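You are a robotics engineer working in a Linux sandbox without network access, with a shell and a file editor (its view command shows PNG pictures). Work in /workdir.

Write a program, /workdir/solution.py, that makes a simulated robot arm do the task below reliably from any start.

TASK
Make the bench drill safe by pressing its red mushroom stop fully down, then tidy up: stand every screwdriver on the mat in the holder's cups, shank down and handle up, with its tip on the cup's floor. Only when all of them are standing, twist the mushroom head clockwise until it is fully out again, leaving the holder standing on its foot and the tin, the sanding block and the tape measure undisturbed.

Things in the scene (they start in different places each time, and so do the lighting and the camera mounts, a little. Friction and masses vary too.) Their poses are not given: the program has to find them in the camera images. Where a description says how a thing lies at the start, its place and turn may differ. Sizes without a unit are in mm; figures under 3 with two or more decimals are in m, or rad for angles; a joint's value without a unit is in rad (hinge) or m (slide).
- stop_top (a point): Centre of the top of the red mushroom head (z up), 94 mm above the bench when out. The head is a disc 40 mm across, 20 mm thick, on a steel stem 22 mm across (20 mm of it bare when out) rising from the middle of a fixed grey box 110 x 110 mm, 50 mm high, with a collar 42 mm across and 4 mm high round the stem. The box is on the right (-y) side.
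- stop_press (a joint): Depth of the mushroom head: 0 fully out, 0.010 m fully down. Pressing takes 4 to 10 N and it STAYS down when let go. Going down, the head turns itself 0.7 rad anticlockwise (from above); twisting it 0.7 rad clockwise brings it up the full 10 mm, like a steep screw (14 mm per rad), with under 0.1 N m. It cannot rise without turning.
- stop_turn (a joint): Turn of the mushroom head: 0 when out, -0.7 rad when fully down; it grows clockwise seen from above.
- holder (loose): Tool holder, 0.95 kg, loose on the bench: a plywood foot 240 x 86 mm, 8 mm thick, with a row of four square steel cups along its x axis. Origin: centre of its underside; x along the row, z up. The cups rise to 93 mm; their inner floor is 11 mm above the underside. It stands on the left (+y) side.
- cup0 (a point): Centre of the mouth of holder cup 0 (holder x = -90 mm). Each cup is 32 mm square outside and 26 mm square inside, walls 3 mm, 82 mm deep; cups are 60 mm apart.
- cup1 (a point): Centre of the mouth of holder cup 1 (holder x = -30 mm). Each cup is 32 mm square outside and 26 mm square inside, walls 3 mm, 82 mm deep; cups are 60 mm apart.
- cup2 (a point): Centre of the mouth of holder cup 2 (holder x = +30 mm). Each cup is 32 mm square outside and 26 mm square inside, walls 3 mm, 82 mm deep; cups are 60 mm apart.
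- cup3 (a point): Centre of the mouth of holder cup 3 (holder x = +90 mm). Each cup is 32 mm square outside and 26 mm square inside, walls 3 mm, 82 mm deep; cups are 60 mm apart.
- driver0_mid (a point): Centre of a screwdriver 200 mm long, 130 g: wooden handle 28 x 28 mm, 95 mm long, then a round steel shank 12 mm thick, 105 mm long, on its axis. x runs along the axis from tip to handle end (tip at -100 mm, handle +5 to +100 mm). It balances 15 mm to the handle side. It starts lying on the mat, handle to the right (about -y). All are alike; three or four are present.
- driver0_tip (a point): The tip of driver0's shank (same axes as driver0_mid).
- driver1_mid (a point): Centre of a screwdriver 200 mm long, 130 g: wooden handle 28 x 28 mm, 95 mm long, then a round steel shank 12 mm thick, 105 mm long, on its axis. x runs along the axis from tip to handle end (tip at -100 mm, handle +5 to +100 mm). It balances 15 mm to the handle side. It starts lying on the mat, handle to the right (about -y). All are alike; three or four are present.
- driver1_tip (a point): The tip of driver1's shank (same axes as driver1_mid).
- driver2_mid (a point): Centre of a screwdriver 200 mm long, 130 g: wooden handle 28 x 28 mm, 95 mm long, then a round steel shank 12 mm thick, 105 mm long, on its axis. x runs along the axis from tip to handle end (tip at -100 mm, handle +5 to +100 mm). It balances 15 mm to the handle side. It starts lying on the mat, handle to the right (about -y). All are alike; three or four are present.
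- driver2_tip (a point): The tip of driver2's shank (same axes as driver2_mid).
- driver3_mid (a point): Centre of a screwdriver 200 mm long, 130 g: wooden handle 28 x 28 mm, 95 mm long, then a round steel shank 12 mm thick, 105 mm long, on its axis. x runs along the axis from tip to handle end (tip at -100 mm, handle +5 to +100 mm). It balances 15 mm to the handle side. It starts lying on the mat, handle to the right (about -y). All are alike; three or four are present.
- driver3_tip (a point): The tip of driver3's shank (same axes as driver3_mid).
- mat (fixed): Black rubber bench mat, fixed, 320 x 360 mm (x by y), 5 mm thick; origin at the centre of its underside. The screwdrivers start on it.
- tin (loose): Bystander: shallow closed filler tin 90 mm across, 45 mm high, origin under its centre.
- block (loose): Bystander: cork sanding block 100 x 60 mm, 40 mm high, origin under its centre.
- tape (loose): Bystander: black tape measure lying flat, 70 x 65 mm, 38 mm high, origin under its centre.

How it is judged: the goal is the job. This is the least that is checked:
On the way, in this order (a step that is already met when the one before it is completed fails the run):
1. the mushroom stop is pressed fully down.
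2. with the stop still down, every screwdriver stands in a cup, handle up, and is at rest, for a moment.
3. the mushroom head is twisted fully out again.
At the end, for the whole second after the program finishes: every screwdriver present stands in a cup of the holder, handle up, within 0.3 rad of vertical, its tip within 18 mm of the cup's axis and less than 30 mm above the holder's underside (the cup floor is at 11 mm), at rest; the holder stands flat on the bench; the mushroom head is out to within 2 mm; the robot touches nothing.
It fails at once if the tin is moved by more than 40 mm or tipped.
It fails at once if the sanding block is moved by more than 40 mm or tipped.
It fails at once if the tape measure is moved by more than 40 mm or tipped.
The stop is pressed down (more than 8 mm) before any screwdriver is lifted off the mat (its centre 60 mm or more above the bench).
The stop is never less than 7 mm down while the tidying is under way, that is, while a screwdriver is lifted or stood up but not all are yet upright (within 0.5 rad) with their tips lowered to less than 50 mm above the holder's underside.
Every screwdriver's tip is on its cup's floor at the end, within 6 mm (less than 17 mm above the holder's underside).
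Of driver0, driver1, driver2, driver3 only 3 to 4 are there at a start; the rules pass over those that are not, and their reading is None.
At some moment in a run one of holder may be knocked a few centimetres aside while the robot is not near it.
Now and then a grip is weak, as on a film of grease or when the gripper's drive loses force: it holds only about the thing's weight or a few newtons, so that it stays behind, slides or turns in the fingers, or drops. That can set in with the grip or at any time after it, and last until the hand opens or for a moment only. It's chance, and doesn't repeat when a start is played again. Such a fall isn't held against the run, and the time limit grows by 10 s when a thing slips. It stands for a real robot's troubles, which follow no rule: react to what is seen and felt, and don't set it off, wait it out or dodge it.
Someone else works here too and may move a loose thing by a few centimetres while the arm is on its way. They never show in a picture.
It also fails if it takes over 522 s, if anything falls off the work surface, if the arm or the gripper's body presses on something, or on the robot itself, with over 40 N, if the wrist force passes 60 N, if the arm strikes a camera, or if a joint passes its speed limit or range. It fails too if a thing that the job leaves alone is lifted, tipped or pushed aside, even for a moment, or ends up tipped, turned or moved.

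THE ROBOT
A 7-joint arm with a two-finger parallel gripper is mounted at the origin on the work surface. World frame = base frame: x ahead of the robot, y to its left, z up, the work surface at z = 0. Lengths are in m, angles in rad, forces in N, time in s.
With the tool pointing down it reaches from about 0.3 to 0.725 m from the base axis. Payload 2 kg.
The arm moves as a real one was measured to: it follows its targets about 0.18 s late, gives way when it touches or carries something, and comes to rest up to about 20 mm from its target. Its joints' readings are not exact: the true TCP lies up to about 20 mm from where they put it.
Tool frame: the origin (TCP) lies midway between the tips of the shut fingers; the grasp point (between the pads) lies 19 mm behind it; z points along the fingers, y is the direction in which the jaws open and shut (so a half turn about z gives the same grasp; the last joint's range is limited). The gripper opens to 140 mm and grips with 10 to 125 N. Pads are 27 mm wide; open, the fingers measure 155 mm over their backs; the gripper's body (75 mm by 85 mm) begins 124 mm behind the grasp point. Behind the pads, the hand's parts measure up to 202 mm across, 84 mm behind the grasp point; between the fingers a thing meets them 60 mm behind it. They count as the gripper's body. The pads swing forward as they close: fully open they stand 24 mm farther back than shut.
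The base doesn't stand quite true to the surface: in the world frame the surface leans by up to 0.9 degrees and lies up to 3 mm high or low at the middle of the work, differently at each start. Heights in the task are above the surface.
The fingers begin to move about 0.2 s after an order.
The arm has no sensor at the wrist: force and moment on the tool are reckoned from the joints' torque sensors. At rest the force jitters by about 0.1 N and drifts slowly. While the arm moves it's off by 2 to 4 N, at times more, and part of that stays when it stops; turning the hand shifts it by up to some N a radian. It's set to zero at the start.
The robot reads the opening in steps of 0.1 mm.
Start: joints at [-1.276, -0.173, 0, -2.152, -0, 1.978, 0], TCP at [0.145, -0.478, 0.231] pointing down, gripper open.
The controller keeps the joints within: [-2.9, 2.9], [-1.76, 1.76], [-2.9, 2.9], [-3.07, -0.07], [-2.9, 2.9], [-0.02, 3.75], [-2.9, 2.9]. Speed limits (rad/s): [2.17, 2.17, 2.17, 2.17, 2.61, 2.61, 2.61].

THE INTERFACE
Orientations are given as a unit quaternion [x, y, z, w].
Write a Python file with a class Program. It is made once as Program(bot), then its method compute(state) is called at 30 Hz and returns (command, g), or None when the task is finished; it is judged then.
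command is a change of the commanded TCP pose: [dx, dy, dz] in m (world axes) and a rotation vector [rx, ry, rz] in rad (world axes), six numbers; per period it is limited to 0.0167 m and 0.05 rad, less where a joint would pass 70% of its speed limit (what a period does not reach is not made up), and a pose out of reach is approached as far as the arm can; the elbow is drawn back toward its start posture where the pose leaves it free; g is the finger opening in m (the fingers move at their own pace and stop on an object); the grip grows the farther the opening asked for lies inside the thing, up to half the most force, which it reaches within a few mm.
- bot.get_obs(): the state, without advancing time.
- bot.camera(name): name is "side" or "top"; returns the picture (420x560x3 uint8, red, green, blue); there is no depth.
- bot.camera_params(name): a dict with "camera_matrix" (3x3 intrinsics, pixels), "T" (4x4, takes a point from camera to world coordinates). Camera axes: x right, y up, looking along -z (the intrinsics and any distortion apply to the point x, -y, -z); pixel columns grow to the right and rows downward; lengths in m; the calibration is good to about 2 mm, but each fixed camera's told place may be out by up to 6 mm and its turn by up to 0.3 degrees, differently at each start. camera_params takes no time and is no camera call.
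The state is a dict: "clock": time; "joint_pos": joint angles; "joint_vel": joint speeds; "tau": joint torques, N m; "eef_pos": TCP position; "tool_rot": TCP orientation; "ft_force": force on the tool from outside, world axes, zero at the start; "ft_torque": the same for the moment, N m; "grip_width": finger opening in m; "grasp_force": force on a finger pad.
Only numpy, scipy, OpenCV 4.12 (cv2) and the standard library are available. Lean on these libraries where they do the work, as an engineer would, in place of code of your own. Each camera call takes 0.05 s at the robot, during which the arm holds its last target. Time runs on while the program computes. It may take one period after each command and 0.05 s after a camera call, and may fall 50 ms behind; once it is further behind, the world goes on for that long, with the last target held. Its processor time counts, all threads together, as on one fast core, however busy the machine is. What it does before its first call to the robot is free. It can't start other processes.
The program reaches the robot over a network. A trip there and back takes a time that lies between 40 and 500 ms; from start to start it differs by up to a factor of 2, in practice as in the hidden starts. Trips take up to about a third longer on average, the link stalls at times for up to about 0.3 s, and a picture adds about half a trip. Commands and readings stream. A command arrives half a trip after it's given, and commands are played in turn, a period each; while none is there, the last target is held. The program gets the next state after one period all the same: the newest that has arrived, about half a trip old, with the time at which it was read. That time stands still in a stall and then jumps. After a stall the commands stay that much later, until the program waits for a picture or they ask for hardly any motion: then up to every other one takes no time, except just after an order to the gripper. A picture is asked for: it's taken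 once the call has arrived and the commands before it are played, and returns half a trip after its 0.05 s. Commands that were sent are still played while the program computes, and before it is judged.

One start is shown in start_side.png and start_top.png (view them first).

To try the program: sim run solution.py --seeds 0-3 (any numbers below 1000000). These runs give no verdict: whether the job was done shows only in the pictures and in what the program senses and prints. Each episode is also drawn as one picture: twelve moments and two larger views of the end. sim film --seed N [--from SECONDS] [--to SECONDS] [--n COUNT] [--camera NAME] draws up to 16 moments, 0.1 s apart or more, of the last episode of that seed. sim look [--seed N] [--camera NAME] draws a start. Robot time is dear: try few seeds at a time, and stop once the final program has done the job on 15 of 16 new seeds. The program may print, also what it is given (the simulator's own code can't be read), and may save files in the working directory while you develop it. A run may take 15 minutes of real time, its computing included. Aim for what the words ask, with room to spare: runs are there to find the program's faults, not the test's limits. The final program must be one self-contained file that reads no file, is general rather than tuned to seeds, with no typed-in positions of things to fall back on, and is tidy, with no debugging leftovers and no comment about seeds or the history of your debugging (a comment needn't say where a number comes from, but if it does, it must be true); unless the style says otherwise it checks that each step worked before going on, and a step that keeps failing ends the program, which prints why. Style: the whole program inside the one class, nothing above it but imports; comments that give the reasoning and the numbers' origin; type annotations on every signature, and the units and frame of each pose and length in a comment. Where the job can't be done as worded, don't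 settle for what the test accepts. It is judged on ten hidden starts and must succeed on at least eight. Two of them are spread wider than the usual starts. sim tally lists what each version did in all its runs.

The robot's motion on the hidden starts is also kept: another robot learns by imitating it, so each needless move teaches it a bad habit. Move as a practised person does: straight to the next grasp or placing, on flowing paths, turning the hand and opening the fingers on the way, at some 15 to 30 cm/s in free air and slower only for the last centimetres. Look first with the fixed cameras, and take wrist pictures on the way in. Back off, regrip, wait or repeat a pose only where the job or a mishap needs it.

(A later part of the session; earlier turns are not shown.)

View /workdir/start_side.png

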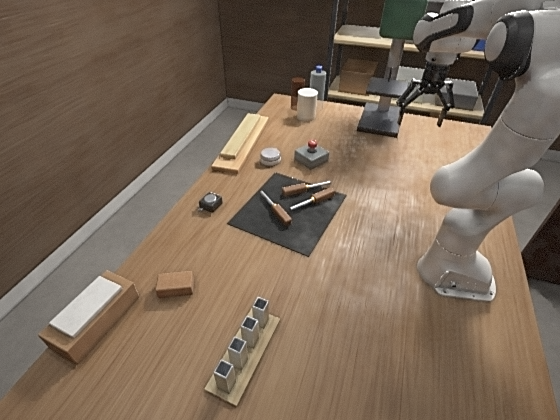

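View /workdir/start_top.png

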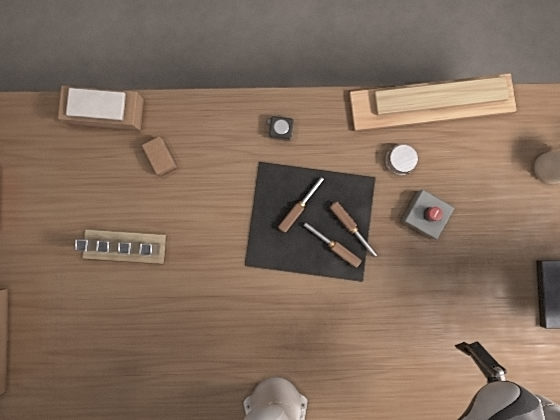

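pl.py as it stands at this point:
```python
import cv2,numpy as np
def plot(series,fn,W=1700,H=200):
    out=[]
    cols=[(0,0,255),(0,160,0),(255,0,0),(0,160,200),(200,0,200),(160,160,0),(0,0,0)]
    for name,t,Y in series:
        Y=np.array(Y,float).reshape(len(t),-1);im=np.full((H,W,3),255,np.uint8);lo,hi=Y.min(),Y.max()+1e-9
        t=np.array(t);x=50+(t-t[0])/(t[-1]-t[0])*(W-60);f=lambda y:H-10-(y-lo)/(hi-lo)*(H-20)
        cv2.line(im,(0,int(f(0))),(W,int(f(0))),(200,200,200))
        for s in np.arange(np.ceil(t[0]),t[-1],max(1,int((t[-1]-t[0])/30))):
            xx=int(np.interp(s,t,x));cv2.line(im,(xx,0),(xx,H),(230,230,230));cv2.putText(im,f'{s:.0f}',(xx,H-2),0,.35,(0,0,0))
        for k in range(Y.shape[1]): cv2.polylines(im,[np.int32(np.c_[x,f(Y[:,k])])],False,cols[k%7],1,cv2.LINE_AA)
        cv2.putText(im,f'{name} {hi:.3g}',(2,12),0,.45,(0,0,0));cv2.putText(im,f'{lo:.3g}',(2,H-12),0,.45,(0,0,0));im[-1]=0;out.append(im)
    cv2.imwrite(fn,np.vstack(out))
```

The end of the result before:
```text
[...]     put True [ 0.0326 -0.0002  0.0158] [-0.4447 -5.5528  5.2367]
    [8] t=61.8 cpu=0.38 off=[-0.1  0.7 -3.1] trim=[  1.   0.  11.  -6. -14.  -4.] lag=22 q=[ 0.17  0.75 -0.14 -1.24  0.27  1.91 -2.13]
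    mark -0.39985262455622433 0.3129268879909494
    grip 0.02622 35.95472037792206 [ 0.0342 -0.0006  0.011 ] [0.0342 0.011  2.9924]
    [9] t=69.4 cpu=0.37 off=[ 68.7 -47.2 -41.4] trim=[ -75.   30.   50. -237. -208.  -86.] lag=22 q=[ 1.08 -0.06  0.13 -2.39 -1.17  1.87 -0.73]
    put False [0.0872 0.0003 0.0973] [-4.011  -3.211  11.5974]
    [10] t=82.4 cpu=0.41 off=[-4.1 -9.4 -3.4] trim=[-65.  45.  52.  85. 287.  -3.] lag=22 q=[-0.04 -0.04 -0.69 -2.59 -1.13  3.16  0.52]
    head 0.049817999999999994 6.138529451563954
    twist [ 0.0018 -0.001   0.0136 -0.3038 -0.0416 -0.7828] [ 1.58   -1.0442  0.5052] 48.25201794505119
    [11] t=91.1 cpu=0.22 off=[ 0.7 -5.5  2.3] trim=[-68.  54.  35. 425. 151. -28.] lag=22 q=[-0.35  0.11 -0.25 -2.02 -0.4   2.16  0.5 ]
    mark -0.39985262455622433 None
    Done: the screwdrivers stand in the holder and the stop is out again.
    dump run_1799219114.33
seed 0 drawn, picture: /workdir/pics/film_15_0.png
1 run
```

View /workdir/pics/film_15_0.png

```bash
cd /workdir; cat > ana.py <<'E'
import pickle,time,sys,numpy as np,cv2,glob
from pl import plot
exec(open('solution.py').read());cv2.setNumThreads(1)
np.set_printoptions(precision=3,suppress=True,linewidth=170)
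RUNS=sorted(glob.glob('data/run_*.pkl'))
def load(i):return pickle.load(open(RUNS[i],'rb'))
def at(k,w='post'):
    P=Program(None)
    import copy
    for a,b in k.get(w,k['pre']).items():setattr(P,a,copy.deepcopy(b))
    P.views=[P.View(v[0],v[1].astype(np.float32),*v[2:]) for v in k['views']];return P
def draw(P,v,bodies,c,size=(140,110),Z=4):
    u=P.project(v,np.array([c]))[0];M=np.array([[Z,0,Z*(size[0]/2-u[0])],[0,Z,Z*(size[1]/2-u[1])]])
    im=cv2.warpAffine(np.uint8(v.image[:,:,::-1]),M,(size[0]*Z,size[1]*Z),flags=cv2.INTER_CUBIC)
    for b in bodies:
        for p in P.outline(b,v)[1][::2]: cv2.circle(im,np.int32((p*Z+M[:,2]).round()).tolist(),1,(0,255,0),-1)
    return im
def grid(ims,n,fn):
    ims=ims+[ims[0]*0]*(-len(ims)%n);cv2.imwrite(fn,np.vstack([np.hstack(ims[i:i+n]) for i in range(0,len(ims),n)]))
def trace(L,fn,a=0,b=999):
    L=[l for l in L if a<=l[0]['clock']<=b and l[5] is not None];t=[l[0]['clock'] for l in L]
    plot([('p',t,[np.r_[l[2][:3,3],l[1][:3,3]] for l in L]),('z',t,[[l[2][2,3],l[1][2,3]] for l in L]),('cmd',t,[l[5][:3]*30 for l in L]),('qd',t,[l[0]['joint_vel'] for l in L]),('q',t,[l[0]['joint_pos'] for l in L]),('f',t,[l[0]['ft_force'] for l in L]),('g',t,[[l[0]['grip_width'],l[3],l[0]['grasp_force']/1000] for l in L])],fn,H=170)
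E
python3 -c "
from ana import *
L,K=load(-1);trace(L,'a.png');ims=[]
for i in (3,5,7,9):
    P=at(K[i]);c=P.pose('held')[:3,3]-[0,0,.04]
    ims+=[draw(P,v,b,c,(110,130),4) for v in P.views for b in ([],['held','holder','hand'])]
grid(ims,4,'b.png')"
```

View /workdir/a.png

View /workdir/b.png

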